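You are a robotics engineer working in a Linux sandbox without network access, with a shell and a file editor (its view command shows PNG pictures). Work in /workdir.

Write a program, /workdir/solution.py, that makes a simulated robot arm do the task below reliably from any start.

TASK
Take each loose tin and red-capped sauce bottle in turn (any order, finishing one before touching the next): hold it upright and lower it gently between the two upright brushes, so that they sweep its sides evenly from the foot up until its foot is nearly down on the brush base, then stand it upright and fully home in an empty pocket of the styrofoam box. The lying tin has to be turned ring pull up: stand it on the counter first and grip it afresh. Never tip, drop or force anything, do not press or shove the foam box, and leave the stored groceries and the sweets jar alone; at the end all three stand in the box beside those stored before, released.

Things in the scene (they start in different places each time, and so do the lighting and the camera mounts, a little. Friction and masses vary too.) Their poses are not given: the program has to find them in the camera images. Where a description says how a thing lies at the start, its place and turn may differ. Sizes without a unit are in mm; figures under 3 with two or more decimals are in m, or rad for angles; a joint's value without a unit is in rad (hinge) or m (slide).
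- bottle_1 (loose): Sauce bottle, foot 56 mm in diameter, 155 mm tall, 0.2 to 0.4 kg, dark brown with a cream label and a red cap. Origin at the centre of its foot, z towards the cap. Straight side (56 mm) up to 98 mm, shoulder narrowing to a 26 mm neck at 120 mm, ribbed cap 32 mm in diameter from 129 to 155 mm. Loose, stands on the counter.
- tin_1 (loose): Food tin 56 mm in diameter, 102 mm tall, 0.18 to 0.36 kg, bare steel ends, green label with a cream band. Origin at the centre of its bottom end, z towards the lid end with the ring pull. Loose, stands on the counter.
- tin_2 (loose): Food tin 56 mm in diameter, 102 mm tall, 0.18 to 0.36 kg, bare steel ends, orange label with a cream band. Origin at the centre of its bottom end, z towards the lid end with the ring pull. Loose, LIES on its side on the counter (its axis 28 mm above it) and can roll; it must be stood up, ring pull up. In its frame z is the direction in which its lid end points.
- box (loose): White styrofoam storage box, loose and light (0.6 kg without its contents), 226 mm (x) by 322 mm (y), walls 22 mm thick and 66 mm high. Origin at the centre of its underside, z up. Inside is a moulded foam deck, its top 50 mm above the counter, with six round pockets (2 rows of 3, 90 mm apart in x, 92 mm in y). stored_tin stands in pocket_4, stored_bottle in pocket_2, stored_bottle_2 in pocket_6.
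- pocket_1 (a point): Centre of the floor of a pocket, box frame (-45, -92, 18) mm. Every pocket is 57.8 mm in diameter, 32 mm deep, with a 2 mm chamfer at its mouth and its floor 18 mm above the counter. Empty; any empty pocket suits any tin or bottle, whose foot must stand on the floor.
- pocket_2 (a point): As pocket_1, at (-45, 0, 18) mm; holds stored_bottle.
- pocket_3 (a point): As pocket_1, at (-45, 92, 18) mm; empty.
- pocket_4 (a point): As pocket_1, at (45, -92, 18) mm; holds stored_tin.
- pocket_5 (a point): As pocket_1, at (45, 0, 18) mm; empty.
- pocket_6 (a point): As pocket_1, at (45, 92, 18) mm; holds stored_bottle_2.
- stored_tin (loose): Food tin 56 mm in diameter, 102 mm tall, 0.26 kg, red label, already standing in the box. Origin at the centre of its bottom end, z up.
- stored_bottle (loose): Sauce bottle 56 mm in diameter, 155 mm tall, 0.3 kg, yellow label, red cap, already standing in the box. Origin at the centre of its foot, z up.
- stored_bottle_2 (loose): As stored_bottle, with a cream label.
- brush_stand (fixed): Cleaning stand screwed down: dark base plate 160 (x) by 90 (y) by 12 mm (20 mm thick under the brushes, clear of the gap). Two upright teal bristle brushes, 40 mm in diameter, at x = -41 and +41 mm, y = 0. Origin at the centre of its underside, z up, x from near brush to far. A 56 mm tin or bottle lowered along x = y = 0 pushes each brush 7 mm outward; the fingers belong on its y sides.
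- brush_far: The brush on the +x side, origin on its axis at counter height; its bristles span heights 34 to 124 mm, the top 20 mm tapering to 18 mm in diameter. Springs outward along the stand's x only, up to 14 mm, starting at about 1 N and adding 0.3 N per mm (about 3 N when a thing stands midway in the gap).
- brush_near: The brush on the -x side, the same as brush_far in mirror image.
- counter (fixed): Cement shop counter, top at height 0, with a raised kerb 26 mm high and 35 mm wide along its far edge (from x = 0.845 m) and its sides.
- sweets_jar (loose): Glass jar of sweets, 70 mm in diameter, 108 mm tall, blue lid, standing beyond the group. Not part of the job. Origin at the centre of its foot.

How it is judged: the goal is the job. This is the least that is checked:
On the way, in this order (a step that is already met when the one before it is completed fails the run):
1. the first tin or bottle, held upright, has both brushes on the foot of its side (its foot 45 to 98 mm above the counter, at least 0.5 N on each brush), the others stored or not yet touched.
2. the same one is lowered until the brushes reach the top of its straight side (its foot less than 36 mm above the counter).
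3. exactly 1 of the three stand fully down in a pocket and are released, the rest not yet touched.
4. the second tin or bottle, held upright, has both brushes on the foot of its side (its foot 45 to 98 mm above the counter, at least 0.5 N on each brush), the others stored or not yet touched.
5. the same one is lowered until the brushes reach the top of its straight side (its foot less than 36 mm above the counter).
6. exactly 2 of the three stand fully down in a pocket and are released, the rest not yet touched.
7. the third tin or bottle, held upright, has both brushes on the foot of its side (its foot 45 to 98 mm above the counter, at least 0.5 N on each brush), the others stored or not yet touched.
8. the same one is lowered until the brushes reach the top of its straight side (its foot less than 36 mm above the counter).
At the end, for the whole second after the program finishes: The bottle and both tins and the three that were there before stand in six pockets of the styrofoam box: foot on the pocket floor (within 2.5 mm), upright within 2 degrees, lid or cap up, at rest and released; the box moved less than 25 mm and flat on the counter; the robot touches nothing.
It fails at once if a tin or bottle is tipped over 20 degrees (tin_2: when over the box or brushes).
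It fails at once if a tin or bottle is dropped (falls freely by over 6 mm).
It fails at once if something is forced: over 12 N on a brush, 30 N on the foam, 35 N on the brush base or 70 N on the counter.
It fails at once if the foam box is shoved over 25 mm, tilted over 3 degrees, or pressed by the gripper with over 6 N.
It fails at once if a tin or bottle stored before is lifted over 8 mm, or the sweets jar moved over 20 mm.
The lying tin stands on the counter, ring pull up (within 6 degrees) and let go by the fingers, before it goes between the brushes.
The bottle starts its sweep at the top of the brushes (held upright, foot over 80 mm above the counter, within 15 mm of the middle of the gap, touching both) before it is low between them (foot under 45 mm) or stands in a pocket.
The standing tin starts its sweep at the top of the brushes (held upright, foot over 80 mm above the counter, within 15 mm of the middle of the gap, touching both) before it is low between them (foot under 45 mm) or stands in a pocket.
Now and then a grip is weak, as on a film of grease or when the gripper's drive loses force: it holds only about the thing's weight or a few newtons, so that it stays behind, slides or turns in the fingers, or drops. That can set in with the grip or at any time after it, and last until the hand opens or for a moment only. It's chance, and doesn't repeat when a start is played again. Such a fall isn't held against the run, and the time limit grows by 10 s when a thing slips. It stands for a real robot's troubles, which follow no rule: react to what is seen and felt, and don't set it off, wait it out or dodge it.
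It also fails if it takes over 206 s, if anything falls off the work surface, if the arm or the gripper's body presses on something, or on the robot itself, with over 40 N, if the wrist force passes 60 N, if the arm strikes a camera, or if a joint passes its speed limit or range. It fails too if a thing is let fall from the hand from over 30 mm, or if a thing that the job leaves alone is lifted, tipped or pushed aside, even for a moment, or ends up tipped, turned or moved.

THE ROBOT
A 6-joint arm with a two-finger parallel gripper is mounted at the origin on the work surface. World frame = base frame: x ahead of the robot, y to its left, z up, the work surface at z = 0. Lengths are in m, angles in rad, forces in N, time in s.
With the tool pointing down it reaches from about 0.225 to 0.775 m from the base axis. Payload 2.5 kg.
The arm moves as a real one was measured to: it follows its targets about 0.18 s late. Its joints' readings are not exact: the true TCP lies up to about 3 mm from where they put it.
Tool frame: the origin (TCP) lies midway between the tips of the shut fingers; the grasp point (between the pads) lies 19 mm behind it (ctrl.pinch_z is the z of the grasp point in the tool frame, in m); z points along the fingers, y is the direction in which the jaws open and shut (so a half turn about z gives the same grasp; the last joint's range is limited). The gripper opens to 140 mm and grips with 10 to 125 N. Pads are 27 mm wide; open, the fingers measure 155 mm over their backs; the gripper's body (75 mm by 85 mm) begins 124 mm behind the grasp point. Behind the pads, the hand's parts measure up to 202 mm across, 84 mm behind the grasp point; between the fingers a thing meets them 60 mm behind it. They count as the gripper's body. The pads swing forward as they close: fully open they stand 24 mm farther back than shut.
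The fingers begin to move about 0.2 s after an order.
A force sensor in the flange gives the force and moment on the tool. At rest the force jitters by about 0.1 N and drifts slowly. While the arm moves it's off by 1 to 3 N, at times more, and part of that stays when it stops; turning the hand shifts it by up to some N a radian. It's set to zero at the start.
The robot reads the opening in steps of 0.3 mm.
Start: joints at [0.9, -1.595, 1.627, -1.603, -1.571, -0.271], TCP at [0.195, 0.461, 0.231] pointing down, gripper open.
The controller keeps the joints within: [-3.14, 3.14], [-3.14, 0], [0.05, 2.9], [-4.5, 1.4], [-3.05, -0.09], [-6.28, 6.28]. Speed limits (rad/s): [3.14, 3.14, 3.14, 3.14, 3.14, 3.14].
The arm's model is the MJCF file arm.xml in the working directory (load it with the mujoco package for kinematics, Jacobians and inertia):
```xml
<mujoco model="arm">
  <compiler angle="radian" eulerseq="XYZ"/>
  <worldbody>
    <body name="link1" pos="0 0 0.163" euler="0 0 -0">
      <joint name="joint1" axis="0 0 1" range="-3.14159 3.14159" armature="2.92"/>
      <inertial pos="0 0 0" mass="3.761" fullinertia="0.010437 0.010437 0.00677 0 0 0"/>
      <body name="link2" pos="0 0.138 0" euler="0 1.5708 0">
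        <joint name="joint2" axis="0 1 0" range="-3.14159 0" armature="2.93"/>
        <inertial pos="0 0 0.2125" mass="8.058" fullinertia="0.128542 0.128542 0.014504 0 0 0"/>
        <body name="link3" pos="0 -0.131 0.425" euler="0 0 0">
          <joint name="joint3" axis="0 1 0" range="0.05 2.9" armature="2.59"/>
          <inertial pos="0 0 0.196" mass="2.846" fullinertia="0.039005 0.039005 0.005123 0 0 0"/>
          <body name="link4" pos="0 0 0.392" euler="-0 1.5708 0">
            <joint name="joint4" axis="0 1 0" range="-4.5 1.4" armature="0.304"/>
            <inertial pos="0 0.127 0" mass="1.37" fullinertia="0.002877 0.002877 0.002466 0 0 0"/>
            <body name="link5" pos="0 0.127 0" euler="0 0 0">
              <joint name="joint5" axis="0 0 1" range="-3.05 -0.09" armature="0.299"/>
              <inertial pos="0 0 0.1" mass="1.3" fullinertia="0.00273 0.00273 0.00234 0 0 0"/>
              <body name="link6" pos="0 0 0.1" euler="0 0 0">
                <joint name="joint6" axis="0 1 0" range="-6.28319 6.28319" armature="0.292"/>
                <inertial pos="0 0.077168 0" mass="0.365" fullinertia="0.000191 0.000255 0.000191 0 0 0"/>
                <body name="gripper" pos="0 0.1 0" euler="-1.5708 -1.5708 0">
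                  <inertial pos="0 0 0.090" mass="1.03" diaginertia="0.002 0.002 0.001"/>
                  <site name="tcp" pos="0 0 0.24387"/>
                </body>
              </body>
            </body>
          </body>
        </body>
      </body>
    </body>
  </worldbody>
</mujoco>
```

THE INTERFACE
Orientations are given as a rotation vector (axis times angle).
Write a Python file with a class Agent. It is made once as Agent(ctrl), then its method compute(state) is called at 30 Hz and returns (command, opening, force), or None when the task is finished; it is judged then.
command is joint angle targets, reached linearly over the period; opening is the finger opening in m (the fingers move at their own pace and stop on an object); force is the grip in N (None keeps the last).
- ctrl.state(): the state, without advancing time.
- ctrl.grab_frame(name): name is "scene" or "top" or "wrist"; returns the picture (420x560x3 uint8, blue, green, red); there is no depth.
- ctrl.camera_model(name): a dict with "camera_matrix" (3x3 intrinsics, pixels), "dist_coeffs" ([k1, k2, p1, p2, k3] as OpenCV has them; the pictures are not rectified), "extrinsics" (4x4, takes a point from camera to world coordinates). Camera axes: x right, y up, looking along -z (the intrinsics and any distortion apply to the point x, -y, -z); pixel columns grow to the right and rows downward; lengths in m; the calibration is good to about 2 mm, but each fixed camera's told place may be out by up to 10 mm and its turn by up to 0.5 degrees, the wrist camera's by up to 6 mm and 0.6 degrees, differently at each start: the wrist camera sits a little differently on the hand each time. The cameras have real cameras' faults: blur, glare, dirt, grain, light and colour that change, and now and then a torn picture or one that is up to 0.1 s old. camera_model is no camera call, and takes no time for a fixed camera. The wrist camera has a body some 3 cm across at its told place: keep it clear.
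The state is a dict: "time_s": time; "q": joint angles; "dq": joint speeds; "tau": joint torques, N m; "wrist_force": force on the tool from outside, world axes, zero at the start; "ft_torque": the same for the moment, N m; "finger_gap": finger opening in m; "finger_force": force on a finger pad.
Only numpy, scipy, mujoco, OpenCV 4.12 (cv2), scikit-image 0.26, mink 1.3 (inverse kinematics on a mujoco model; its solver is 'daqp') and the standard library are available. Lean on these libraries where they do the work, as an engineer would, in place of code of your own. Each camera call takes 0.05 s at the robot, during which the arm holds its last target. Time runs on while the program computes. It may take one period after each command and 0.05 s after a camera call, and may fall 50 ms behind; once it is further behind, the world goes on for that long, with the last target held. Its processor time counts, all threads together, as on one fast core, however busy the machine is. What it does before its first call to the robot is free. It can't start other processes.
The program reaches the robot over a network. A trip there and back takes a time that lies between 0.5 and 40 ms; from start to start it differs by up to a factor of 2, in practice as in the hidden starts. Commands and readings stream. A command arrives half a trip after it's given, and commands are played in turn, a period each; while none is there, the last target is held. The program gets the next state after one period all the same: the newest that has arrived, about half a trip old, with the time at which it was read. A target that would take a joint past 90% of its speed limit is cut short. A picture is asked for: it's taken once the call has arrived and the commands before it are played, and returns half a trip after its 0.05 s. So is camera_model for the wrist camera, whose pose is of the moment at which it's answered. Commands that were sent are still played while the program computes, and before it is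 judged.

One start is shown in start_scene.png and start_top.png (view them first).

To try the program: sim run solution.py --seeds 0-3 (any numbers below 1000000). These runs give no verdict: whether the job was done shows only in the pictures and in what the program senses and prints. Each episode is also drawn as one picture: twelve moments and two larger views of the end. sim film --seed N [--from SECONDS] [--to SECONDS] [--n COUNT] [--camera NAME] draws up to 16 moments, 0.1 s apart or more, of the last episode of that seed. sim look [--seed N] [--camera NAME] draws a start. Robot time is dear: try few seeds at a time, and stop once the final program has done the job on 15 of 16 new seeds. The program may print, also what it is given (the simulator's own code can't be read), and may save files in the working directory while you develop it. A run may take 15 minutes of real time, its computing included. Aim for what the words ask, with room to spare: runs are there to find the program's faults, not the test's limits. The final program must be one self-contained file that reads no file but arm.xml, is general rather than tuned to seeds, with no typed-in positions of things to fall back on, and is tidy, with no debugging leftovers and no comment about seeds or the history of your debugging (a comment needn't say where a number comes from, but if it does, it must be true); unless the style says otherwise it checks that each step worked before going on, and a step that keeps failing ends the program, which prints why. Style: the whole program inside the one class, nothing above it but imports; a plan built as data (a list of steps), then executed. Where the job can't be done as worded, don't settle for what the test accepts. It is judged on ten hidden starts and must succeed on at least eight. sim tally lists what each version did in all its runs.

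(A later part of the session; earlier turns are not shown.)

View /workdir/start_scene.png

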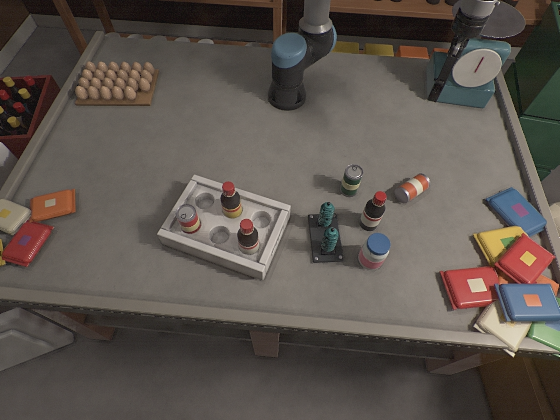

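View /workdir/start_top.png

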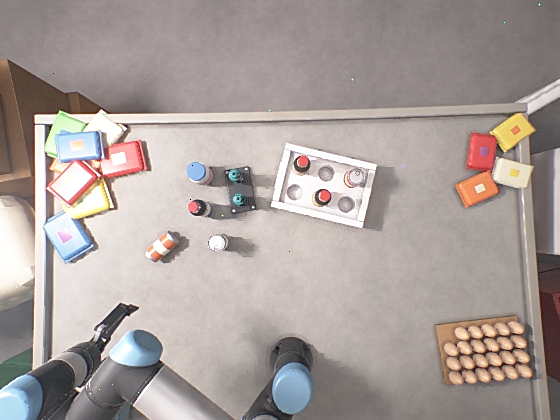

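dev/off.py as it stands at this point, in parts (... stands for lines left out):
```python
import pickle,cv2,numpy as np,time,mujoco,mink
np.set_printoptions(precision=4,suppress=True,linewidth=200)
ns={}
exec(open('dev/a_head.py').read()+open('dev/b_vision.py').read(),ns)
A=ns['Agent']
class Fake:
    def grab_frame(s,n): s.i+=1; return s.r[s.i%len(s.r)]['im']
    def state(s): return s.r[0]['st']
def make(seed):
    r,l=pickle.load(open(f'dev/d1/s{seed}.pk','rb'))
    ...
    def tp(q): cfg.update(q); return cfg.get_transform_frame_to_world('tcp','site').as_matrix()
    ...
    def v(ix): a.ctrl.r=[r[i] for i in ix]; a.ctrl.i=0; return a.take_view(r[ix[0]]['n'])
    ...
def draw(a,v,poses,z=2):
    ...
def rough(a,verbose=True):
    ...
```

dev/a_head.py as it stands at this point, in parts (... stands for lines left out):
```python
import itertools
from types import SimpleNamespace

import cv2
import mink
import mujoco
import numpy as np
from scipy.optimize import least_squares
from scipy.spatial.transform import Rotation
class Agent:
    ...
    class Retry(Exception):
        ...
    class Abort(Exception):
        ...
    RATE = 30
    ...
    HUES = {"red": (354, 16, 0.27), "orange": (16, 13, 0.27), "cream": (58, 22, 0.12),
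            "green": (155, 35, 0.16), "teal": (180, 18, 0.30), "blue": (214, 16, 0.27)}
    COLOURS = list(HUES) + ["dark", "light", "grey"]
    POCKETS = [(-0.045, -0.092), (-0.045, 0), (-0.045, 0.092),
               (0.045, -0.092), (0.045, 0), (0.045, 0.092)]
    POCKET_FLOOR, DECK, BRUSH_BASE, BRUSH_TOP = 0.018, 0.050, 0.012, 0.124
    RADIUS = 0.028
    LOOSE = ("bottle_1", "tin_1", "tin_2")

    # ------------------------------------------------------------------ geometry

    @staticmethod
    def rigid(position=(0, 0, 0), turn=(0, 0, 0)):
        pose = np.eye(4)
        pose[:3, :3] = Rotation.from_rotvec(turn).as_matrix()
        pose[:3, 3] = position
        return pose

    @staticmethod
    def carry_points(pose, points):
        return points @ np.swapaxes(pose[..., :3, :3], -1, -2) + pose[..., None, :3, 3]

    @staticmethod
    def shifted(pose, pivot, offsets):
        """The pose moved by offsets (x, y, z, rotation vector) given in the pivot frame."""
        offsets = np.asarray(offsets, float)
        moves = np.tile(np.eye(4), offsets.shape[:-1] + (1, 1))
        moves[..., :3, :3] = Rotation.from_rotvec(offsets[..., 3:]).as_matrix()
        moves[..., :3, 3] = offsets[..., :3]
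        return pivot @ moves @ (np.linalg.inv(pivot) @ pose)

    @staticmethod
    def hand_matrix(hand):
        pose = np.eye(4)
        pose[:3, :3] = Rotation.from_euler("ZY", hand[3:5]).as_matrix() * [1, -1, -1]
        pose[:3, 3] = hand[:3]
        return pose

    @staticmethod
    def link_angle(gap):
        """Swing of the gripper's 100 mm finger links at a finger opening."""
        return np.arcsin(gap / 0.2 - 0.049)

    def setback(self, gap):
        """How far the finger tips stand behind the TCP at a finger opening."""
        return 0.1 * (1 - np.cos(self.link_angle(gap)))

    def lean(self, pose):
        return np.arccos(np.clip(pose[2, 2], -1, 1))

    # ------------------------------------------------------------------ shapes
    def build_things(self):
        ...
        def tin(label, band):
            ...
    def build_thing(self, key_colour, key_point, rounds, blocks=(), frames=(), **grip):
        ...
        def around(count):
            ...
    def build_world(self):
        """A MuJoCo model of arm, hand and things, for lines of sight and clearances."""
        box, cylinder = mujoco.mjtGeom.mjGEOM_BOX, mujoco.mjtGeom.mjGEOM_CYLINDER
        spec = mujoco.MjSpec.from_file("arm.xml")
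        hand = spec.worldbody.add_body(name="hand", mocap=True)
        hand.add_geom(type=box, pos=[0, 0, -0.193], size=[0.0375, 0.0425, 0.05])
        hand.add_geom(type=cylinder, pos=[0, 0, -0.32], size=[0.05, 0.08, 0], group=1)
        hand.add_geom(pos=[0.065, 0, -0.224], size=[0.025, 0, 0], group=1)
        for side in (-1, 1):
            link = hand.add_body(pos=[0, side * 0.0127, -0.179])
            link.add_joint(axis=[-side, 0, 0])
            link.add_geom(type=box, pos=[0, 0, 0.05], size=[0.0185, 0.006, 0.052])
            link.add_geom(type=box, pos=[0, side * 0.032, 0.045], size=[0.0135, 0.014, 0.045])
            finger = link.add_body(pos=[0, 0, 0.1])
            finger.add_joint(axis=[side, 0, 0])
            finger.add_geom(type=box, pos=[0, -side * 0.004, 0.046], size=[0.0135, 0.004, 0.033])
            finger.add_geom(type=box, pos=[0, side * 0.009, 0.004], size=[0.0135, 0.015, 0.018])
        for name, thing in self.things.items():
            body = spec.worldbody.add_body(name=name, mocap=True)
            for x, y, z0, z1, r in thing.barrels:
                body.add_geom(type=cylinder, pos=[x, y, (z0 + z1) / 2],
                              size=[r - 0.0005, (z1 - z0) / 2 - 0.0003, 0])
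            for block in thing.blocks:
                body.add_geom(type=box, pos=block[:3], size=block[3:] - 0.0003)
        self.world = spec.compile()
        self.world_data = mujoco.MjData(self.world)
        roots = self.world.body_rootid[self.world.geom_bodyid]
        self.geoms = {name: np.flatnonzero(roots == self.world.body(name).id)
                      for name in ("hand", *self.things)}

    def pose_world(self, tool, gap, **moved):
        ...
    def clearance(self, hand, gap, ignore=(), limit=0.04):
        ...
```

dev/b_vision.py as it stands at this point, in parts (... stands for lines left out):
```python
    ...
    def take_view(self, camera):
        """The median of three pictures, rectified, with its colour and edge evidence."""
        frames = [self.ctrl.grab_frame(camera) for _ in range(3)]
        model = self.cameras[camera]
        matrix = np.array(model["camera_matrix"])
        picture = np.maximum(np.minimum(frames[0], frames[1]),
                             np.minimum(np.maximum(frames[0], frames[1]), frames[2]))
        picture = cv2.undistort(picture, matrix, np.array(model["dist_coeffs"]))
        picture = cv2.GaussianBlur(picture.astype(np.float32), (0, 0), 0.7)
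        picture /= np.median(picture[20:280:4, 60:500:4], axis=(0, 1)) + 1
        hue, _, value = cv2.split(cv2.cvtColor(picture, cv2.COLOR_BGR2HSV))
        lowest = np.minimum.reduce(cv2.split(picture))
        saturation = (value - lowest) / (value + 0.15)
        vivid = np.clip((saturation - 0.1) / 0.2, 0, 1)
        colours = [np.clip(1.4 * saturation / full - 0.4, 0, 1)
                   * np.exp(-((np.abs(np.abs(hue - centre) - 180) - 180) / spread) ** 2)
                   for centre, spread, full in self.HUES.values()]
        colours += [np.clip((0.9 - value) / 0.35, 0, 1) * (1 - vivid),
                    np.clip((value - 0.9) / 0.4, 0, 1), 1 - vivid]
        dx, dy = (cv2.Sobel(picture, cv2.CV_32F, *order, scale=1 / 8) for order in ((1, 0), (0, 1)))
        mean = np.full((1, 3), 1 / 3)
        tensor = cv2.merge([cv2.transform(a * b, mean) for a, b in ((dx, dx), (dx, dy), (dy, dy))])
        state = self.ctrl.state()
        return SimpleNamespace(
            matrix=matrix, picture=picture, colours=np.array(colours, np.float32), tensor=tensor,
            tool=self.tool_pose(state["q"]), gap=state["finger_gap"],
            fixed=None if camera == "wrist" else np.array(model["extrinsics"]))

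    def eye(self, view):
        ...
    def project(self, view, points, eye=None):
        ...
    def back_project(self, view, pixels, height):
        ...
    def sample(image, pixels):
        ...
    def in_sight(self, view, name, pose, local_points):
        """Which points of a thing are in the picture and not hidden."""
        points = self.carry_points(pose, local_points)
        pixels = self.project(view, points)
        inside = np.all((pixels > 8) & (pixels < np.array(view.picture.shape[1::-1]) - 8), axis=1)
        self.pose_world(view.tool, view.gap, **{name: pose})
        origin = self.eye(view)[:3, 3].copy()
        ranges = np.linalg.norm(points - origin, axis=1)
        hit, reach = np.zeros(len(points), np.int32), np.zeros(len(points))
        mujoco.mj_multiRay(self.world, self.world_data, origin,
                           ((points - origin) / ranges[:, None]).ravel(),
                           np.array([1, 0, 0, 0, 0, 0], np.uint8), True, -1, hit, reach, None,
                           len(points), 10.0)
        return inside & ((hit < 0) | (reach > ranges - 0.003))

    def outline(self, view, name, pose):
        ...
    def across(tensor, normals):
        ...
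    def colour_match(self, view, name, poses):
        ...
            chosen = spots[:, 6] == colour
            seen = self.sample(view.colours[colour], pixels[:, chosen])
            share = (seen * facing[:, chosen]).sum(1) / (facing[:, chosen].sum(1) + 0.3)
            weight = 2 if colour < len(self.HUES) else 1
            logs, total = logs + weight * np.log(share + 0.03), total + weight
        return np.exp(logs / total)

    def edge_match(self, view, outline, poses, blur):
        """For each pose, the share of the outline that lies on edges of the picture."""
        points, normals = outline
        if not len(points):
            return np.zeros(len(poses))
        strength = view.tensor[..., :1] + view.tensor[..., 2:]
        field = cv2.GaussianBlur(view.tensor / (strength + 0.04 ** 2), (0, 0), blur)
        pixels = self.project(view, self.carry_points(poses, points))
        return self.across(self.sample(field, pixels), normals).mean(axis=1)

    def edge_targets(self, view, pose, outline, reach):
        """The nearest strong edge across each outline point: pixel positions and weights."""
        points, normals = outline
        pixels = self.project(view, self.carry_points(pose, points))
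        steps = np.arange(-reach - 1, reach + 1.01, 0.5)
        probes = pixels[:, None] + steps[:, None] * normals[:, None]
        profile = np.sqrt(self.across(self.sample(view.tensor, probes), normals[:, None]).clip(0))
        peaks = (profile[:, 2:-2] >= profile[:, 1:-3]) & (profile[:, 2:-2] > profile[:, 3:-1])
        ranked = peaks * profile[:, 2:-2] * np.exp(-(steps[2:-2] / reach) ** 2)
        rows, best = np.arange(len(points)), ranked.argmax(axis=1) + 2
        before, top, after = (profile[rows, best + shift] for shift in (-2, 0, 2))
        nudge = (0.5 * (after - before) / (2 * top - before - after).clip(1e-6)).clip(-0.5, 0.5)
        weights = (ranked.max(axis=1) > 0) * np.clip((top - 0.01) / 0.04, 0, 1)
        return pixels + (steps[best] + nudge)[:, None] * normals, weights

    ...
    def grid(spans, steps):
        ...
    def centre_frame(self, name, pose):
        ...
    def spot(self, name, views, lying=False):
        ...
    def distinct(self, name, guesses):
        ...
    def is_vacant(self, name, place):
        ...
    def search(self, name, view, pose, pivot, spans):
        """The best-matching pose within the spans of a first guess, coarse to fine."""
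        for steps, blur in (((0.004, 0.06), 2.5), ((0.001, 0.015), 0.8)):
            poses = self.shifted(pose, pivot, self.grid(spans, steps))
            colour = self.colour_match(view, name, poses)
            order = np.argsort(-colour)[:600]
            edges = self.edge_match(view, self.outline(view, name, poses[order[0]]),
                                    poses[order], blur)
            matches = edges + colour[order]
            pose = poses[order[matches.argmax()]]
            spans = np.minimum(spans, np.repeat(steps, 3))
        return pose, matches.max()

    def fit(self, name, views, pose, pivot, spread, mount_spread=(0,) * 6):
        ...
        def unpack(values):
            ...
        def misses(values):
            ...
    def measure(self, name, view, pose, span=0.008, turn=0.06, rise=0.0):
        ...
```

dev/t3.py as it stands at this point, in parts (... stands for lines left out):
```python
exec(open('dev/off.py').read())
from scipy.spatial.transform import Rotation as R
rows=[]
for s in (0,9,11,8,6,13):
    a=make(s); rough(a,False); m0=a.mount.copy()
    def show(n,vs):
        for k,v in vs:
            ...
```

```bash
cd /workdir; python - <<'E'
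p='dev/a_head.py'; s=open(p).read()
s=s.replace('spec = mujoco.MjSpec.from_file("arm.xml")','spec = mujoco.MjSpec()').replace('of arm, hand and things','of the hand and the things')
s=s.replace('''size=[0.0375, 0.0425, 0.05])
''','''size=[0.0375, 0.0425, 0.05], group=1)
        hand.add_geom(type=box, pos=[0, 0, -0.193], size=[0.024, 0.04, 0.033])
''').replace('qpos[6:]','qpos[:]')
s=s.replace('''    LOOSE = ("bottle_1", "tin_1", "tin_2")
''','''    LOOSE = ("bottle_1", "tin_1", "tin_2")
    GRIP_FORCE = 60
    OPENING_PLAY = 0.020  # how much wider than a thing the jaws open
    FREE_HEIGHT = 0.20  # finger tips at this height pass over everything
    SWEEP_TOP, SWEEP_BOTTOM = 0.140, 0.020  # heights of the foot
    TRIES = 4

    def __init__(self, ctrl):
        cv2.setNumThreads(1)
        self.ctrl = ctrl
        self.arm = mink.Configuration(mujoco.MjModel.from_xml_path("arm.xml"))
        self.tcp_task = mink.FrameTask("tcp", "site", position_cost=1.0, orientation_cost=0.3)
        self.things = self.build_things()
        self.build_world()
        self.held = self.in_hand = self.held_gap = None
        self.swept, self.pocket_of = set(), {}
        self.forces = deque(maxlen=10)

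        self.cameras = {name: ctrl.camera_model(name) for name in ("top", "scene", "wrist")}
        self.state = ctrl.state()
        self.joints, self.opening = np.array(self.state["q"]), self.state["finger_gap"]
        tool = self.tool_pose(self.joints)
        self.mount = np.linalg.inv(tool) @ self.cameras["wrist"]["extrinsics"]
        self.hand = np.array([*tool[:3, 3], np.arctan2(tool[1, 0], tool[0, 0]), 0.0])
        self.home = self.hand.copy()
        self.script = self.execute(self.make_plan())

    def compute(self, state):
        self.state = state
        self.forces.append(np.array(state["wrist_force"]))
        try:
            next(self.script)
        except StopIteration:
            return None
        return self.joints, self.opening, self.GRIP_FORCE

#PLAN
''').replace('import itertools\n','import itertools\nfrom collections import deque\n')
open(p,'w').write(s)

p='dev/b_vision.py'; s=open(p).read()
s=s.replace('''        state = self.ctrl.state()
''','''        field = tensor / (tensor[..., :1] + tensor[..., 2:] + 0.04 ** 2)
        state = self.ctrl.state()
''').replace('''            tool=self.tool_pose(state["q"]), gap''','''            coarse=cv2.GaussianBlur(field, (0, 0), 2.5), fine=cv2.GaussianBlur(field, (0, 0), 0.8),
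            tool=self.tool_pose(state["q"]), gap''')
s=s.replace('''        strength = view.tensor[..., :1] + view.tensor[..., 2:]
        field = cv2.GaussianBlur(view.tensor / (strength + 0.04 ** 2), (0, 0), blur)
''','').replace('poses, blur):','poses, field):').replace('poses[order], blur)','poses[order], field)')
s=s.replace('for steps, blur in (((0.004, 0.06), 2.5), ((0.001, 0.015), 0.8)):','for steps, field in (((0.005, 0.06), view.coarse), ((0.0015, 0.02), view.fine)):')
s=s.replace('spans = np.minimum(spans, np.repeat(steps, 3))','spans = np.minimum(spans, 0.65 * np.repeat(steps, 3))').replace('[:600]','[:300]')
i=s.index('    def fit(')
s=s[:i]+'''    def fit(self, name, views, starts, pivot, spread, mount_spread=(0,) * 6):
        """Fits a thing's outline to the views, and the camera mount too if that has a spread.

        starts holds a first pose for each view. Returns the pose and the share of the
        outline that lies on an edge.
        """
        spreads = np.concatenate([spread, mount_spread])
        free = spreads > 0
        first_pose, first_mount, scaled = starts[0], self.mount, np.zeros(free.sum())

        def unpack(values):
            offsets = np.zeros(12)
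            offsets[free] = values * spreads[free]
            return (self.shifted(first_pose, pivot, offsets[:6]),
                    first_mount @ self.rigid(offsets[6:9], offsets[9:]))

        def misses(values):
            pose, mount = unpack(values)
            return np.concatenate([
                np.sum((self.project(view, self.carry_points(pose, points), view.tool @ mount)
                        - targets) * normals, axis=1) for view, points, normals, targets in pairs])

        outlines = [self.outline(view, name, start) for view, start in zip(views, starts)]
        if min(len(points) for points, _ in outlines) < 20:
            return first_pose, 0.0
        for reach in (4, 3, 2, 2, 2):
            pairs, strengths, weights = [], [], []
            for view, start, outline in zip(views, starts, outlines):
                targets, distances, strength = self.edge_targets(view, start, outline, reach)
                pairs.append((view, *outline, targets))
                strengths.append(strength)
                weights.append(strength / np.hypot(1, distances / (0.4 * reach)))
            weights = np.concatenate(weights)
            scaled = least_squares(lambda values: np.append(misses(values) * weights, values),
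                                   scaled, x_scale="jac", method="dogbox", max_nfev=2).x
            pose, self.mount = unpack(scaled)
            starts = [pose] * len(views)
        return pose, np.mean((np.abs(misses(scaled)) < 1.5) & (np.concatenate(strengths) > 0.25))

    def measure(self, name, view, guess, span=0.005, turn=0.04, rise=0.0):
        """The pose of a resting thing near a guess, or None if the picture does not show it."""
        turn = turn if len(self.things[name].blocks) or self.lean(guess) > 1 else 0
        pose, _ = self.search(name, view, guess, self.centre_frame(name, guess),
                              (span, span, 0, 0, 0, turn))
        pose, share = self.fit(name, [view], [pose], self.centre_frame(name, pose),
                               (0.005, 0.005, rise, 0, 0, 0.05 if turn else 0))
        return pose if share > 0.45 else None

    def measure_in_hand(self, view):
        """The pose of the held thing in the tool frame, or None if it is not seen there."""
        pivot = view.tool @ self.rigid((0, 0, self.ctrl.pinch_z))
        spread = (0.004, 0.0005, 0.004, 0.003, 0.04, 0)
        fits = []
        for spans in ((0.003, 0, 0.003, 0, 0.02, 0), (0.01, 0, 0.04, 0, 0.7, 0)):
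            pose, _ = self.search(self.held, view, view.tool @ self.in_hand, pivot, spans)
            fits.append(self.fit(self.held, [view], [pose], pivot, spread))
            if fits[-1][1] > 0.7:
                break
        pose, share = max(fits, key=lambda entry: entry[1])
        return np.linalg.inv(view.tool) @ pose if share > 0.4 else None

    def ring_pull_evidence(self, view, pose):
        """How clearly a small dark loop shows on the lid end of a tin at this pose."""
        across = np.arange(-0.024, 0.0241, 0.0005)
        face = np.stack([*np.meshgrid(across, across), np.full((len(across),) * 2, 0.102)], axis=-1)
        grey = self.sample(view.picture, self.project(view, self.carry_points(pose, face))).mean(2)
        closed = cv2.morphologyEx(grey, cv2.MORPH_CLOSE,
                                  cv2.getStructuringElement(cv2.MORPH_ELLIPSE, (15, 15)))
        lines = cv2.dilate(1 - grey / (closed + 0.05), np.ones((3, 3)))
        lines -= np.median(lines)
        angles = np.linspace(0, 2 * np.pi, 36, endpoint=False)
        circle = np.column_stack([np.cos(angles), np.sin(angles)])
        centres = np.vstack([circle * radius for radius in (0.006, 0.008, 0.010, 0.012, 0.014)])
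        loops = self.sample(lines, (centres[:, None] + 0.0065 * circle + 0.024) / 0.0005)
        return np.percentile(loops, 30, axis=1).max()

'''
s=s.replace('''        weights = (ranked.max(axis=1) > 0) * np.clip((top - 0.01) / 0.04, 0, 1)
        return pixels + (steps[best] + nudge)[:, None] * normals, weights''','''        strengths = (ranked.max(axis=1) > 0) * np.clip((top - 0.01) / 0.04, 0, 1)
        distances = steps[best] + nudge
        return pixels + distances[:, None] * normals, distances, strengths''').replace("pixel positions and weights","pixel, distance, strength")
open(p,'w').write(s)
E
cat > dev/c_motion.py <<'E'
    # ------------------------------------------------------------------ motion

    def tool_pose(self, joints):
        self.arm.update(np.array(joints))
        return self.arm.get_transform_frame_to_world("tcp", "site").as_matrix()

    def solve_joints(self, hand, seed):
        """Joint angles for a hand pose, or None if it cannot be reached."""
        self.arm.update(np.array(seed))
        self.tcp_task.set_target(mink.SE3.from_matrix(self.hand_matrix(hand)))
        for _ in range(25):
            step = mink.solve_ik(self.arm, [self.tcp_task], 1.0, "daqp", damping=1e-6)
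            self.arm.integrate_inplace(step / max(1, 2 * np.abs(step).max()), 1.0)
            if np.abs(step).max() < 2e-3:
                break
        return self.arm.q if np.abs(self.tcp_task.compute_error(self.arm)).max() < 1e-4 else None

    def is_reachable(self, hand):
        """Whether the arm holds this pose well within its range and clear of itself."""
        bearing = np.arctan2(hand[1], hand[0]) - 0.25
        joints = self.solve_joints(hand, [bearing, -1.5, 1.7, -1.77, -1.57, bearing - hand[3]])
        if joints is None or not (0.35 < joints[2] < 2.65 and -2.5 < joints[4] < -0.65):
            return False
        elbow, wrist = (self.arm.data.body(name).xpos for name in ("link3", "link4"))
        folded = self.hand_matrix(hand)[:3, 2] @ (elbow - wrist) / np.linalg.norm(elbow - wrist)
        return folded < 0.35 and wrist[2] > 0.2 and np.hypot(*hand[:2]) > 0.24

    def equivalent_yaw(self, yaw, period=2 * np.pi):
        """The yaw, give or take whole periods, that is nearest the hand's and within range."""
        options = yaw + period * np.arange(-4, 5)
        return min(options[np.abs(options) < 4.2], key=lambda option: abs(option - self.hand[3]))

    @staticmethod
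    def raised(hand, height):
        return hand + [0, 0, height, 0, 0]

    def backed_off(self, hand, distance):
        return hand - [*distance * self.hand_matrix(hand)[:3, 2], 0, 0]

    def held_pose(self):
        return self.hand_matrix(self.hand) @ self.in_hand

    def hand_for_foot(self, foot, yaw):
        """The hand pose that holds the held thing upright with its foot at a point."""
        axis = self.in_hand[:3, 2]
        hand = np.array([0, 0, 0, yaw, -np.arctan2(axis[0], -axis[2])])
        hand[:3] = foot - (self.hand_matrix(hand) @ self.in_hand)[:3, 3]
        return hand

    def recent_force(self, count):
        return np.mean(list(self.forces)[-count:], axis=0)

    def tick(self, hand=None, bump=20.0):
        """One control period: commands a hand pose and watches the grip and the wrist force."""
        if hand is not None:
            joints = self.solve_joints(hand, self.joints)
            if joints is None or np.abs(joints - self.joints).max() > 2.8 / self.RATE:
                raise self.Retry("a pose is out of the arm's reach")
            self.hand, self.joints = np.array(hand), joints
        yield
        if self.held_gap and self.state["finger_gap"] < self.held_gap - 0.008:
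            self.things[self.held].pose = self.held_pose()
            self.held = self.held_gap = None
            raise self.Retry("it slipped out of the fingers")
        if np.linalg.norm(self.recent_force(2) - self.forces[0]) > bump:
            self.halt()
            raise self.Retry("the hand met something unexpected")

    def halt(self):
        """Makes the pose that the lagging arm has reached its target."""
        tool = self.tool_pose(self.state["q"])
        yaw = self.equivalent_yaw(np.arctan2(tool[0, 1], -tool[1, 1]))
        self.hand = np.array([*tool[:3, 3], yaw, np.arctan2(-tool[2, 0], -tool[2, 2])])
        self.joints = np.array(self.state["q"])
        self.forces.extend([self.forces[-1]] * self.forces.maxlen)

    def wait(self, seconds):
        for _ in range(round(seconds * self.RATE)):
            yield from self.tick()

    def settle(self):
        for _ in range(self.RATE):
            yield from self.tick()
            if np.abs(self.state["q"] - self.joints).max() < 5e-4:
                break

    def move(self, *waypoints, speed=0.55, bump=20.0):
        """Minimum-jerk legs through the waypoints, overlapping a little at the corners."""
        start = self.hand
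        legs = np.diff([start, *waypoints], axis=0)
        acceleration, spin = (1.0, 1.6) if self.held else (1.8, 2.0)
        lengths = np.linalg.norm(legs[:, :3], axis=1)
        angles = np.abs(legs[:, 3]) + 1.4 * np.abs(legs[:, 4])
        times = np.max([1.875 * lengths / speed, np.sqrt(5.77 * lengths / acceleration),
                        1.875 * angles / spin, np.sqrt(angles), 0 * angles + 0.05], axis=0)
        begins = np.append(0, np.cumsum(times[:-1] - 0.25 * np.minimum(times[:-1], times[1:])))
        for count in range(1, int((begins[-1] + times[-1]) * self.RATE) + 2):
            phase = np.clip((count / self.RATE - begins) / times, 0, 1)
            yield from self.tick(start + phase ** 3 * (10 - 15 * phase + 6 * phase ** 2) @ legs, bump)

    def crossing_height(self, start, goal):
        """The lowest TCP height at which the straight way between two poses is clear."""
        count = 2 + int(np.linalg.norm((goal - start) * [1, 1, 0, 0.1, 0.25]) / 0.02)
        path = np.linspace(start, goal, count)
        height = max(start[2], goal[2])
        for hand in path:
            hand[2] = height
            while self.clearance(hand, self.opening, limit=0.02) < 0.014 and hand[2] < 0.4:
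                hand[2] = height = height + 0.01
        return height

    def travel(self, goal, floor=0.0):
        """Up, across and down to a hand pose, no higher than need be."""
        height = max(floor, self.crossing_height(self.hand, goal))
        yield from self.move(self.raised(self.hand, height - self.hand[2]),
                             self.raised(goal, height - goal[2]), goal)

    def feel_down(self, depth, speed, rest, threshold=4.0, comply=False):
        """Lowers the hand by up to a depth; returns True if it met support on the way.

        rest is the wrist force when hanging free. With comply the hand gives way sideways.
        """
        bottom = self.hand[2] - depth
        lagging = round(0.25 * self.RATE)
        while lagging:
            hand = self.hand.copy()
            lagging -= hand[2] <= bottom
            hand[2] = max(bottom, hand[2] - speed / self.RATE)
            push = self.recent_force(3) - rest
            if comply:
                sideways = np.linalg.norm(push[:2]) + 1e-6
                hand[:2] += push[:2] / sideways * np.clip(sideways - 2, 0, 5) * 0.0005 / self.RATE
            yield from self.tick(hand, bump=np.inf)
            if self.recent_force(2)[2] - rest[2] > threshold:
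                self.halt()
                return True
        return False

    def weigh(self):
        """The wrist force with the arm at rest."""
        yield from self.settle()
        yield from self.wait(0.1)
        return self.recent_force(4)

    def look(self):
        yield from self.settle()
        return self.take_view("wrist")

    def close_on(self, name, width):
        """Shuts the fingers on a thing and checks that they stop at its width."""
        for self.opening in np.linspace(self.opening, width - 0.004, 10):
            yield from self.tick()
        self.opening = width - 0.02
        yield from self.wait(0.55)
        if abs(self.state["finger_gap"] - width) > 0.005:
            raise self.Retry("the fingers did not close on it")
        self.held, self.held_gap = name, self.state["finger_gap"]
        self.in_hand = np.linalg.inv(self.hand_matrix(self.hand)) @ self.things[name].pose
        self.in_hand[1, 3] = 0

    def release(self):
        """Opens the fingers a little wider than the thing and checks that they have let go."""
        if self.held:
            self.things[self.held].pose = self.held_pose()
        self.held = self.held_gap = None
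        gap = self.state["finger_gap"]
        for self.opening in np.linspace(gap, min(gap + 0.8 * self.OPENING_PLAY, 0.14), 6):
            yield from self.tick()
        for _ in range(self.RATE):
            yield from self.tick()
            if self.state["finger_gap"] > self.opening - 0.003:
                return
        raise self.Abort("the fingers do not open")
E
cat > dev/d_plan.py <<'E'
    # ------------------------------------------------------------------ the plan

    def make_plan(self):
        """The steps as (action, thing). The tall bottle goes first, which clears the way."""
        plan = [(self.survey, "box"), (self.calibrate, "box")]
        for name in self.LOOSE:
            plan += [(action, name) for action in
                     (self.stand_up, self.pick, self.sweep, self.stow, self.check_stowed)]
        return plan + [(self.withdraw, "box")]

    def execute(self, plan):
        """Runs the plan. After a failed step the thing is put down, found and begun afresh."""
        failures = dict.fromkeys(self.things, 0)
        index, recovering = 0, False
        while index < len(plan):
            action, name = plan[index]
            try:
                if recovering:
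                    yield from self.recover(name)
                    resume = self.check_stowed if name in self.pocket_of else self.stand_up
                    index, recovering = plan.index((resume, name)), False
                else:
                    yield from action(name)
                    index += 1
            except self.Retry as reason:
                print(f"{self.state['time_s']:.1f} s, {action.__name__} {name}: {reason}")
                failures[name] += 1
                recovering = name in self.LOOSE
                if failures[name] >= self.TRIES:
                    print(f"Stopped: {name} failed {self.TRIES} times.")
                    return
            except self.Abort as reason:
                print(f"Stopped at {action.__name__} {name}: {reason}.")
                return
        print("Done: all three were swept and stand in the box.")

    # ------------------------------------------------------------------ steps: finding

    def survey(self, _):
        """Finds everything in the fixed cameras, then confirms it with the wrist camera."""
        for thing in self.things.values():
            thing.pose = None
        views = [self.take_view(camera) for camera in ("top", "scene")]
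        guesses = {}
        for name in ("box", "stand", "jar", "bottle_1", "tin_2", "tin_1"):
            guesses[name] = [pose for _, pose in self.spot(name, views, lying=name == "tin_2")]
            self.things[name].pose = guesses[name][0] if guesses[name] else None
        self.sightings, close_views = {}, []
        for name in ("tin_2", "jar", "bottle_1", "tin_1", "stand", "box"):
            found = yield from self.confirm(name, guesses[name], close_views)
            if not found:
                others = [guess for view in close_views
                          for guess in self.spot(name, [view], lying=name == "tin_2")]
                found = yield from self.confirm(
                    name, [pose for _, pose in self.distinct(name, others)], close_views)
            if not found:
                raise self.Retry(f"{name} was not found")
            self.sightings[name] = found

    def viewpoint(self, place, yaw, height, ahead=0.09):
        """A hand pose from which a place is seen ahead of the fingers, drawn into reach."""
        position = place[:2] - ahead * np.array([np.cos(yaw), np.sin(yaw)])
        position *= np.clip(np.linalg.norm(position), 0.28, 0.70) / np.linalg.norm(position)
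        return np.array([*position, height, yaw, 0])

    def confirm(self, name, guesses, views):
        """Tries the guesses in the wrist camera; sets the pose and returns the view that shows it.

        An earlier view is used if it shows the whole thing; new ones are added to views.
        """
        thing = self.things[name]
        for guess in guesses[:3]:
            view = next((view for view in views[::-1] if self.shows_well(view, name, guess)), None)
            if view is None:
                centre = self.centre_frame(name, guess)[:3, 3]
                yaw = self.equivalent_yaw(np.arctan2(centre[1], centre[0]))
                ahead = 0.07 if name == "box" else 0.12
                yield from self.travel(self.viewpoint(centre, yaw, 0.26, ahead), self.FREE_HEIGHT)
                view = yield from self.look()
                views.append(view)
            pose = self.measure(name, view, guess, span=0.025, turn=0.12)
            if pose is not None and self.colour_match(view, name, pose[None])[0] > 0.15:
                thing.pose = pose
                return view
        return None

    def shows_well(self, view, name, pose):
        pixels = self.project(view, self.carry_points(pose, self.things[name].edges[:, :3]))
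        across = np.abs(pixels[:, 0] - view.matrix[0, 2])
        return np.all((pixels[:, 1] > 20) & (across < 240) & ((pixels[:, 1] < 225) | (
            (pixels[:, 1] < 300) & (across < 100))))

    def calibrate(self, _):
        """Finds the wrist camera's place on the hand from views of the box at several turns."""
        box = self.things["box"]
        views, starts = [self.sightings["box"]], [box.pose]
        facing = self.equivalent_yaw(np.arctan2(box.pose[1, 0], box.pose[0, 0]), np.pi)
        for turn, height in ((-np.pi / 2, 0.32), (0, 0.20), (np.pi / 2, 0.20)):
            yield from self.move(self.viewpoint(box.pose[:3, 3], facing + turn, height, 0.05))
            view = yield from self.look()
            pose = self.measure("box", view, box.pose, span=0.02)
            if pose is not None:
                views.append(view)
                starts.append(pose)
        told_mount = self.mount
        pose, share = self.fit("box", views, starts, self.centre_frame("box", box.pose),
                               (0.01, 0.01, 0.001, 0.001, 0.001, 0.05), (0.003,) * 3 + (0.005,) * 3)
        if len(views) < 3 or share < 0.5:
            self.mount = told_mount
            raise self.Retry("the views of the box do not agree")
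        box.pose = self.rigid((*pose[:2, 3], 0), (0, 0, np.arctan2(pose[1, 0], pose[0, 0])))
        for name, view in self.sightings.items():
            if name != "box":
                pose = self.measure(name, view, self.things[name].pose, span=0.01)
                self.things[name].pose = self.things[name].pose if pose is None else pose

    # ------------------------------------------------------------------ steps: standing up

    def end_for_end(self, name, pose):
        return pose @ self.rigid((0, 0, self.things[name].height), (0, np.pi, 0))

    def end_view(self, name, pose):
        """The best hand pose from which to see the lid end of a lying tin, and its worth."""
        lid, axis = pose[:3, 3] + self.things[name].height * pose[:3, 2], pose[:3, 2]
        face = self.things[name].edges[:, :3]
        face = face[face[:, 2] == face[:, 2].max()] * [0.7, 0.7, 1]
        yaw = self.equivalent_yaw(np.arctan2(axis[1], axis[0]), np.pi)
        side = np.sign(axis[0] * np.cos(yaw) + axis[1] * np.sin(yaw))
        options = [(0.0, None)]
        for slant, distance in itertools.product((0.7, 0.55, 0.4), (0.33, 0.39)):
            hand = np.array([0, 0, 0, yaw, side * slant])
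            eye = lid + distance * (np.sin(slant) * axis + [0, 0, np.cos(slant)])
            hand[:3] = eye - (self.hand_matrix(hand) @ self.mount)[:3, 3]
            if self.clearance(hand, self.opening) > 0.025 and self.is_reachable(hand):
                view = SimpleNamespace(tool=self.hand_matrix(hand), gap=self.opening, fixed=None,
                                       matrix=np.array(self.cameras["wrist"]["camera_matrix"]))
                seen = self.in_sight(view, name, pose, face).mean()
                options.append((seen ** 3 * np.sin(slant) / distance, hand))
        return max(options, key=lambda option: option[0])

    def find_lid_end(self, name):
        """Looks at the ends of a lying tin and turns its pose so that z points to the ring pull."""
        thing = self.things[name]
        ends = [thing.pose, self.end_for_end(name, thing.pose)]
        ends.sort(key=lambda pose: pose[:2, 2] @ pose[:2, 3])
        seen = []
        for pose in ends:
            worth, hand = self.end_view(name, pose)
            if worth < 0.3:
                continue
            yield from self.travel(hand)
            view = yield from self.look()
            pose = self.measure(name, view, pose, span=0.01)
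            if pose is not None:
                seen.append((self.ring_pull_evidence(view, pose), pose))
                if seen[-1][0] > 2 * self.RING_PULL:
                    break
        if not seen:
            raise self.Retry("neither end of the lying tin can be seen")
        evidence, pose = max(seen, key=lambda entry: entry[0])
        if len(seen) == 1 and evidence < self.RING_PULL:
            pose = self.end_for_end(name, pose)
        thing.pose = pose

    def slanted_grip(self, name, yaw, pitch):
        """The hand pose that grips a lying thing just above its middle."""
        pose = self.things[name].pose
        hand = np.array([*pose[:3, 3] + 0.060 * pose[:3, 2] + [0, 0, 0.003], yaw, pitch])
        return self.backed_off(hand, self.ctrl.pinch_z - self.setback(2 * self.RADIUS))

    def stand_up(self, name):
        """Grips a lying thing aslant from its top end, turns it upright and sets it down."""
        thing = self.things[name]
        if self.lean(thing.pose) < 1:
            return
        self.opening = 2 * self.RADIUS + self.OPENING_PLAY
        if name.startswith("tin"):
            yield from self.find_lid_end(name)
        heading = np.arctan2(thing.pose[1, 2], thing.pose[0, 2])
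        options = []
        slants = np.radians(range(15, 50, 5) if name.startswith("tin") else (15, 20, 25))
        for slant, side in itertools.product(slants, (1, -1)):
            grip = self.slanted_grip(
                name, self.equivalent_yaw(heading + (side < 0) * np.pi), side * slant)
            way_in = [self.backed_off(grip, distance) for distance in (0, 0.025, 0.05, 0.075)]
            room = min(self.clearance(hand, self.opening, [name], 0.015) for hand in way_in)
            if room > 0.002 and self.is_reachable(grip) and self.is_reachable(way_in[-1]):
                options.append((100 * room - abs(slant - 0.7) - 0.1 * abs(grip[3] - self.hand[3]),
                                grip))
        if not options:
            raise self.Abort("there is no room to grip it where it lies")
        grip = max(options, key=lambda option: option[0])[1]
        yield from self.travel(self.backed_off(grip, 0.075))
        thing.pose = self.sure(name, self.measure(name, (yield from self.look()), thing.pose))
        heading = np.arctan2(thing.pose[1, 2], thing.pose[0, 2])
        grip = self.slanted_grip(name, self.equivalent_yaw(heading, np.pi), grip[4])
        yield from self.move(self.backed_off(grip, 0.07), grip, speed=0.12, bump=8)
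        yield from self.settle()
        yield from self.close_on(name, 2 * self.RADIUS)
        yield from self.test_lift()
        yield from self.set_down(self.free_place())
        yield from self.move(self.backed_off(self.hand, 0.08), speed=0.25)

    def free_place(self):
        """The hand pose that stands the held thing on a roomy spot of the counter nearby."""
        centre = self.centre_frame(self.held, self.held_pose())[:3, 3]
        keep_off = [(self.things[name].pose[:2, 3], room) for name, room in
                    (("stand", 0.17), ("box", 0.28))]
        options = []
        for offset, turn in itertools.product(self.grid((0.24, 0.24, 0, 0, 0, 0), (0.04, 1))[:, :2],
                                              np.pi / 4 * np.arange(-3, 5)):
            spot = centre[:2] + offset
            if (spot[0] > 0.25 and abs(spot[1]) < 0.48 and 0.33 < np.linalg.norm(spot) < 0.68
                    and all(np.linalg.norm(spot - place) > room for place, room in keep_off)):
                options.append((np.linalg.norm(offset) + 0.08 * abs(turn), spot, turn))
        for _, spot, turn in sorted(options, key=lambda option: option[0]):
            hand = self.hand_for_foot(np.append(spot, 0), self.equivalent_yaw(self.hand[3] + turn))
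            if (self.clearance(hand, 0.08) > 0.03
                    and self.clearance(self.backed_off(hand, 0.08), 0.08) > 0.02
                    and self.is_reachable(hand) and self.is_reachable(self.backed_off(hand, 0.09))
                    and self.is_reachable(self.raised((hand + self.hand) / 2, 0.05))):
                return hand
        raise self.Abort("there is no free spot to stand it on")

    def set_down(self, hand):
        """Takes the held thing to a hand pose in which it stands, feels for support, lets go."""
        yield from self.travel(self.raised(hand, 0.02), floor=hand[2] + 0.025)
        foot = (self.hand_matrix(hand) @ self.in_hand)[:3, 3]
        yield from self.check_grip(tolerant=True)
        yield from self.move(self.hand_for_foot(foot + [0, 0, 0.02], hand[3]),
                             self.hand_for_foot(foot + [0, 0, 0.006], hand[3]), speed=0.06)
        yield from self.land(0.012)

    def land(self, depth, rest=None, comply=False):
        """Lowers the held thing until it stands, then lets go."""
        rest = (yield from self.weigh()) if rest is None else rest
        before = self.in_hand
        if not (yield from self.feel_down(depth, 0.005, rest, threshold=5.0, comply=comply)):
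            yield from self.check_grip(tolerant=True)
            if self.in_hand[2, 3] > before[2, 3] - 0.002:
                raise self.Retry("it met no support")
        yield from self.wait(0.15)
        yield from self.release()

    # ------------------------------------------------------------------ steps: the job

    def sure(self, name, pose):
        if pose is None:
            raise self.Retry(f"{name} is not seen where it should be")
        return pose

    def roomiest_yaw(self, hand, gap, ignore):
        """The yaw that leaves the fingers most room on their way down to a hand pose."""
        def worth(yaw):
            room = min(self.clearance(np.array([*hand[:2], hand[2] + height, yaw, 0]), gap, ignore,
                                      0.015) for height in (0, 0.03))
            return 100 * room - 0.1 * abs(yaw - hand[3]), room, yaw
        _, room, yaw = max(worth(hand[3] + turn) for turn in np.pi / 18 * np.arange(-9, 10))
        if room < 0.002:
            raise self.Abort("there is no room for the fingers")
        return yaw

    def top_grip(self, name, yaw):
        thing = self.things[name]
        height = thing.height - thing.depth - self.setback(thing.width)
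        return np.array([*thing.pose[:3, 3] + height * thing.pose[:3, 2], yaw, 0])

    def sweep_yaw(self):
        """The yaw that puts the fingers on the y sides of the brush stand."""
        pose = self.things["stand"].pose
        return self.equivalent_yaw(np.arctan2(pose[1, 0], pose[0, 0]), np.pi)

    def pick(self, name):
        """Grips a standing thing from above: a tin by its side, the bottle by its cap."""
        thing = self.things[name]
        self.opening = thing.width + self.OPENING_PLAY
        yaw = self.roomiest_yaw(self.top_grip(name, self.sweep_yaw()), self.opening, [name])
        yield from self.travel(self.raised(self.top_grip(name, yaw), thing.depth + 0.035))
        view = yield from self.look()
        thing.pose = self.sure(name, self.measure(name, view, thing.pose, span=0.01))
        if name.startswith("tin") and self.ring_pull_evidence(view, thing.pose) < self.RING_PULL:
            raise self.Retry("no ring pull shows on top")
        grip = self.top_grip(name, yaw)
        yield from self.move(self.raised(grip, thing.depth + 0.02), grip, speed=0.13, bump=8)
        yield from self.settle()
        yield from self.close_on(name, thing.width)
        yield from self.test_lift()

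    def test_lift(self):
        """Lifts a little and checks that the thing came along."""
        yield from self.move(self.raised(self.hand, 0.012), speed=0.06)
        yield from self.check_grip()

    def check_grip(self, tolerant=False):
        """Measures the thing in the hand and returns the view. A slip fails unless tolerant."""
        view = yield from self.look()
        before, now = self.in_hand, self.measure_in_hand(view)
        if now is None:
            raise self.Retry("it is not seen between the fingers")
        pinch = np.array([[0, 0, self.ctrl.pinch_z]])
        slid = np.linalg.norm(self.carry_points(now @ np.linalg.inv(before), pinch) - pinch)
        turned = np.linalg.norm(now[:3, 2] - before[:3, 2])
        if slid > 0.005 or turned > 0.05:
            self.in_hand = now
            if not tolerant:
                raise self.Retry(f"it slid {1000 * slid:.0f} mm and turned "
                                 f"{np.degrees(turned):.0f} degrees in the fingers")
        return view

    def gap_point(self, height):
        return np.append(self.things["stand"].pose[:2, 3], height)

    def sweep(self, name):
        """Lowers the held thing between the brushes, from above their tips nearly to the base."""
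        stand = self.things["stand"]
        yield from self.travel(self.hand_for_foot(self.gap_point(self.SWEEP_TOP), self.sweep_yaw()))
        view = yield from self.check_grip()
        stand.pose = self.sure("stand", self.measure("stand", view, stand.pose))
        top = self.hand_for_foot(self.gap_point(self.SWEEP_TOP - 0.005), self.sweep_yaw())
        yield from self.move(top)
        rest = yield from self.weigh()
        if (yield from self.feel_down(self.SWEEP_TOP - 0.005 - self.SWEEP_BOTTOM, 0.04, rest, 10.0)):
            raise self.Retry("it jammed between the brushes")
        yield from self.check_grip()
        self.swept.add(name)
        yield from self.move(self.raised(top, 0.005), speed=0.12)
        yield from self.check_grip()

    def pocket_point(self, index, height):
        local = np.array([[*self.POCKETS[index], height]])
        return np.append(self.carry_points(self.things["box"].pose, local)[0, :2], height)

    def empty_pockets(self):
        """The pocket amid the stored things comes first: it suits the high grip on the bottle."""
        return [index for index in (4, 2, 0) if index not in self.pocket_of.values()]

    def stow(self, name):
        """Lines the held thing up over a pocket, feels it in and down to the floor, lets go."""
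        box, pocket = self.things["box"], self.empty_pockets()[0]
        seated = self.hand_for_foot(self.pocket_point(pocket, self.POCKET_FLOOR), self.hand[3])
        self.held = None
        yaw = self.roomiest_yaw(seated, self.held_gap + self.OPENING_PLAY, [name])
        self.held = name
        yield from self.travel(self.hand_for_foot(self.pocket_point(pocket, self.DECK + 0.02), yaw))
        view = yield from self.check_grip(tolerant=True)
        box.pose = self.sure("box", self.measure("box", view, box.pose))
        mouth = self.hand_for_foot(self.pocket_point(pocket, self.DECK + 0.005), yaw)
        for _ in range(6):
            yield from self.move(mouth, speed=0.06)
            rest = yield from self.weigh()
            if not (yield from self.feel_down(0.012, 0.008, rest, comply=True)):
                break
            yield from self.wait(0.2)
            push = (self.recent_force(4) - rest)[:2]
            mouth[:2] = self.hand[:2] + 0.0012 * push / (np.linalg.norm(push) + 1e-6)
        else:
            raise self.Retry("it does not enter the pocket")
        if (yield from self.feel_down(0.020, 0.02, rest, threshold=6.0, comply=True)):
            raise self.Retry("it sticks in the pocket")
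        yield from self.land(0.011, rest, comply=True)
        self.pocket_of[name] = pocket

    def check_stowed(self, name):
        """Draws the hand up and checks that the thing stands on the pocket floor."""
        thing, box = self.things[name], self.things["box"]
        thing.pose = self.rigid(self.pocket_point(self.pocket_of[name], self.POCKET_FLOOR))
        yield from self.travel(self.raised(self.top_grip(name, self.hand[3]), thing.depth + 0.035))
        view = yield from self.look()
        pose = self.measure(name, view, thing.pose, rise=0.005)
        if pose is None or np.linalg.norm(pose[:3, 3] - thing.pose[:3, 3]) > 0.006:
            del self.pocket_of[name]
            raise self.Retry("it does not stand home in the pocket")

    def withdraw(self, _):
        yield from self.move(self.raised(self.hand, 0.06))
        yield from self.settle()

    # ------------------------------------------------------------------ recovery

    def recover(self, name):
        yield from self.wait(0.3)
        raise self.Abort("no recovery yet")

E
sed -i 's/    TRIES = 4/    RING_PULL = 0.06  # least darkness of the loop against the lid\n    TRIES = 4/' dev/a_head.py
sed -i 's/np.array(view.picture.shape\[1::-1\]) - 8/(552, 412)/' dev/b_vision.py
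cat > dev/build.sh <<'E'
python - <<'P'
r=lambda n:open('/workdir/dev/'+n).read()
h=r('a_head.py')
open('/workdir/solution.py','w').write(h.replace('#PLAN\n',r('d_plan.py').rstrip('\n')+'\n\n'+r('c_motion.py').rstrip('\n')+'\n')+r('b_vision.py').rstrip('\n')+'\n')
P
E
cat > dev/dbg.py <<'E'
import pickle, time, numpy as np, cv2
from scipy.spatial.transform import Rotation as R
_ns={}; exec(compile(open('/workdir/solution.py').read(),'solution.py','exec'),_ns); Base=_ns['Agent']
np.set_printoptions(precision=1,suppress=True,linewidth=200)
class Tap:
    def __init__(s,c): s.c=c; s.fr=[]; s.pinch_z=c.pinch_z
    def grab_frame(s,n): f=s.c.grab_frame(n); s.fr=s.fr[-2:]+[f]; return f
    def state(s): return s.c.state()
    def camera_model(s,n): return s.c.camera_model(n)
class Agent(Base):
    def __init__(s,c):
        s.L=[]; s.V=[]; s.F=[]; s.T=[]; s.step=''
        super().__init__(Tap(c)); s.m0=s.mount.copy(); s.id='%.4f'%s.cameras['top']['extrinsics'][0,3]
    def p(s,*a): s.T.append('%6.1f '%s.state['time_s']+' '.join(str(x) for x in a))
    def make_plan(s):
        return super().make_plan()
    def take_view(s,cam):
        v=super().take_view(cam); v.k=len(s.V)
        s.V.append(dict(cam=cam,im=np.median(s.ctrl.fr,0).astype('u1') if 0 else s.ctrl.fr,st=s.ctrl.state(),mount=s.mount.copy(),held=s.held,in_hand=s.in_hand,poses={n:t.pose for n,t in s.things.items()})); return v
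    def fit(s,name,views,starts,pivot,spread,ms=(0,)*6):
        p,sh=super().fit(name,views,starts,pivot,spread,ms)
        s.F.append((name,[v.k for v in views],p,sh,s.mount.copy()))
        s.p('   fit',name,[v.k for v in views],p[:3,3]*1000,'yaw %.1f share %.2f col %.2f'%(np.degrees(np.arctan2(p[1,0]+p[1,2],p[0,0]+p[0,2])),sh,s.colour_match(views[-1],name,p[None])[0]))
        if ms[0]: d=np.linalg.inv(s.m0)@s.mount; s.p('   MOUNT',d[:3,3]*1000,np.degrees(R.from_matrix(d[:3,:3]).as_rotvec()).round(2).tolist())
        return p,sh
    def measure_in_hand(s,v):
        n=super().measure_in_hand(v)
        if n is not None:
            f=lambda m:(m[:3,3]*1000+m[:3,2]*(s.things[s.held].height*1000-20),'%.1f'%np.degrees(np.arctan2(m[0,2],-m[2,2])))
            s.p('   inhand',*f(s.in_hand),'->',*f(n))
        return n
    def ring_pull_evidence(s,v,p):
        e=super().ring_pull_evidence(v,p); s.p('   ring %.3f'%e); return e
    def feel_down(s,depth,speed,rest,*a,**k):
        h=s.hand.copy(); n=len(s.L); r=yield from super().feel_down(depth,speed,rest,*a,**k)
        F=np.array([l[1] for l in s.L[n:]]+[s.forces[-1]])-rest
        s.p('   feel',r,'foot %.1f'%(s.held_pose()[2,3]*1000),'moved',(s.hand-h)[:3]*1000,'Fmax',abs(F).max(0)); return r
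    def compute(s,st):
        try: r=super().compute(st)
        except Exception:
            import traceback; traceback.print_exc(); s.p(traceback.format_exc()); r=None
        s.L.append((st['time_s'],np.array(st['wrist_force']),np.array(st['ft_torque']),st['finger_gap'],st['finger_force'],s.hand.copy(),np.array(st['q'])))
        if r is None or len(s.L)%300==0: open(f'/workdir/dev/runs/{s.id}.txt','w').write('\n'.join(s.T)+'\n')
        if r is None:
            print('id',s.id); s.save()
        return r
    def save(s): pickle.dump(dict(L=s.L,V=s.V,F=s.F,cams=s.cameras),open(f'/workdir/dev/runs/{s.id}.pk','wb'))
def wrap(n):
    def f(s,*a,**k):
        s.p(n,*[x for x in a if isinstance(x,str)],s.hand*[1000,1000,1000,57.3,57.3])
        try: return (yield from getattr(Base,n)(s,*a,**k))
        except (Base.Retry,Base.Abort) as e: s.p('!!',n,e); raise
    f.__name__=n; setattr(Agent,n,f)
for n in 'survey calibrate stand_up pick sweep stow check_stowed withdraw recover set_down close_on release'.split(): wrap(n)
E
mkdir -p dev/runs; sh dev/build.sh
sed -i "s#exec(open('dev/a_head.py').read()+open('dev/b_vision.py').read(),ns)#exec(compile(open('solution.py').read(),'solution.py','exec'),ns)#" dev/off.py
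cat > dev/t3.py <<'E'
exec(open('dev/off.py').read())
from scipy.spatial.transform import Rotation as R
cv2.setNumThreads(1)
for s in (0,9,11,8,6,13):
    a=make(s); t=time.process_time(); rough(a,False); m0=a.mount.copy(); b=a.things['box']; print(s,time.process_time()-t)
    st=[a.measure('box',v,b.pose,.025,.12) for v in a.wv[2:]]
    t=time.process_time()
    b.pose,sh=a.fit('box',a.wv[2:],st,a.centre_frame('box',b.pose),(.01,.01,.001,.001,.001,.05),(.003,)*3+(.005,)*3)
    d=np.linalg.inv(m0)@a.mount; print(' cal',sh,d[:3,3]*1000,np.degrees(R.from_matrix(d[:3,:3]).as_rotvec()),b.pose[2]*[57,57,1,1000],time.process_time()-t)
    print([(a.measure('box',v,b.pose)[:2,3]*1000).round(1) for v in a.wv[2:]])
    for n in ('tin_1','tin_2'):
      for v in a.wv[:2]:
        if len(a.outline(v,n,a.things[n].pose)[0])<80: continue
        p=a.measure(n,v,a.things[n].pose,.025,.12)
        if p is not None: print(' ',n,p[:2,3]*1000,a.ring_pull_evidence(v,p),a.ring_pull_evidence(v,a.end_for_end(n,p)) if n=='tin_2' else '')
a=make(14); rough(a); print(a.things['tin_1'].pose[:3,3],a.things['tin_2'].pose[:3])
E
OMP_NUM_THREADS=1 python dev/t3.py
```

```text
0 1.4721986539999998
 cal 0.42136498516320475 [ 0.0847 -0.0273  0.1678] [ 0.0237 -0.0361 -0.0135] [ 0.0046  0.0013  1.     -0.0184] 0.06999268700000005
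[array([ 551.8, -187.3]), array([ 557.9, -189.6]), array([ 560.4, -184.9])]
  tin_1 [361.2904 255.1211] 0.1887913 
  tin_1 [355.0896 255.9339] 0.031476364 
  tin_2 [384.4393 351.64  ] 0.014992608 0.006149506
9 1.7524808459999996
 cal 0.5038961038961038 [0.029  0.2454 0.2271] [-0.026   0.0183 -0.0291] [ 0.0146 -0.005   1.     -0.0179] 0.10278193799999968
[array([ 540.2, -217.5]), array([ 542.5, -212.5]), array([ 538.3, -210. ])]
  tin_1 [439.6545 217.3585] 0.22465074 
  tin_1 [436.5308 217.5216] 0.20799242 
  tin_2 [286.3196 310.8737] 0.0057344465 0.006418455
  tin_2 [292.5362 307.5359] 0.008326065 0.002846599
11 1.573683162
 cal 0.3961312026913373 [-0.0002 -0.016   0.0231] [-0.0014  0.      0.0007] [ 0.     -0.      1.     -0.0029] 0.05939955499999883
[array([ 415.6, -307.9]), array([ 422. , -304.9]), array([ 424.3, -300.1])]
  tin_1 [637.6983 178.54  ] 0.27576935 
  tin_2 [373.4505 463.1252] 0.0072156647 0.016749568
8 1.7136905299999992
 cal 0.5569029850746269 [-0.0792  0.0465  0.1198] [ 0.0071  0.0099 -0.1034] [ 0.0225  0.0102  1.     -0.017 ] 0.07872021300000043
[array([591.3, -89.5]), array([593.5, -92.7]), array([596. , -89.8])]
  tin_1 [402.3853 242.2633] 0.2652532 
  tin_1 [400.8387 242.5538] 0.22506009 
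  tin_2 [429.5875 345.7813] 0.006227939 0.009283004
6 1.568102434
 cal 0.5222654561175962 [-0.3876 -0.2867 -0.0706] [ 0.0523 -0.0456 -0.0562] [-0.011   0.0083  1.      0.0022] 0.06843099299999977
[array([ 503.6, -150.3]), array([ 507.2, -151.6]), array([ 507., -147.])]
  tin_1 [453.387  107.2575] 0.30801767 
  tin_1 [449.1793 108.4412] 0.2750954 
  tin_2 [507.3986 488.2777] 0.0016926338 0.0021471987
  tin_2 [503.5941 489.2169] 0.0002568527 0.0
13 1.3484276140000002
 cal 0.41870350690754515 [ 0.3226  0.1318 -0.1156] [-0.0418  0.0624 -0.0474] [-0.0006 -0.0146  1.      0.0178] 0.05229908199999933
[array([ 563.6, -310.7]), array([ 568.4, -304.3]), array([ 562.9, -301.2])]
  tin_1 [653.4633 262.7164] 0.09354989 
  tin_2 [380.3266 305.51  ] 0.008610579 -0.006019656
  tin_2 [379.1047 305.4579] 0.008835655 0.0027682069
 box [1.4, 1.01] stand [1.28, 0.74] jar [1.11, 0.52] bottle_1 [1.3, 0.47] tin_2 [1.5, 0.71] tin_1 [0.62, 0.41]
[ 0.5233 -0.1312 -0.    ] [[ 0.      0.7158  0.6983  0.3764]
 [-0.      0.6983 -0.7158  0.4362]
 [-1.      0.      0.      0.028 ]]
```

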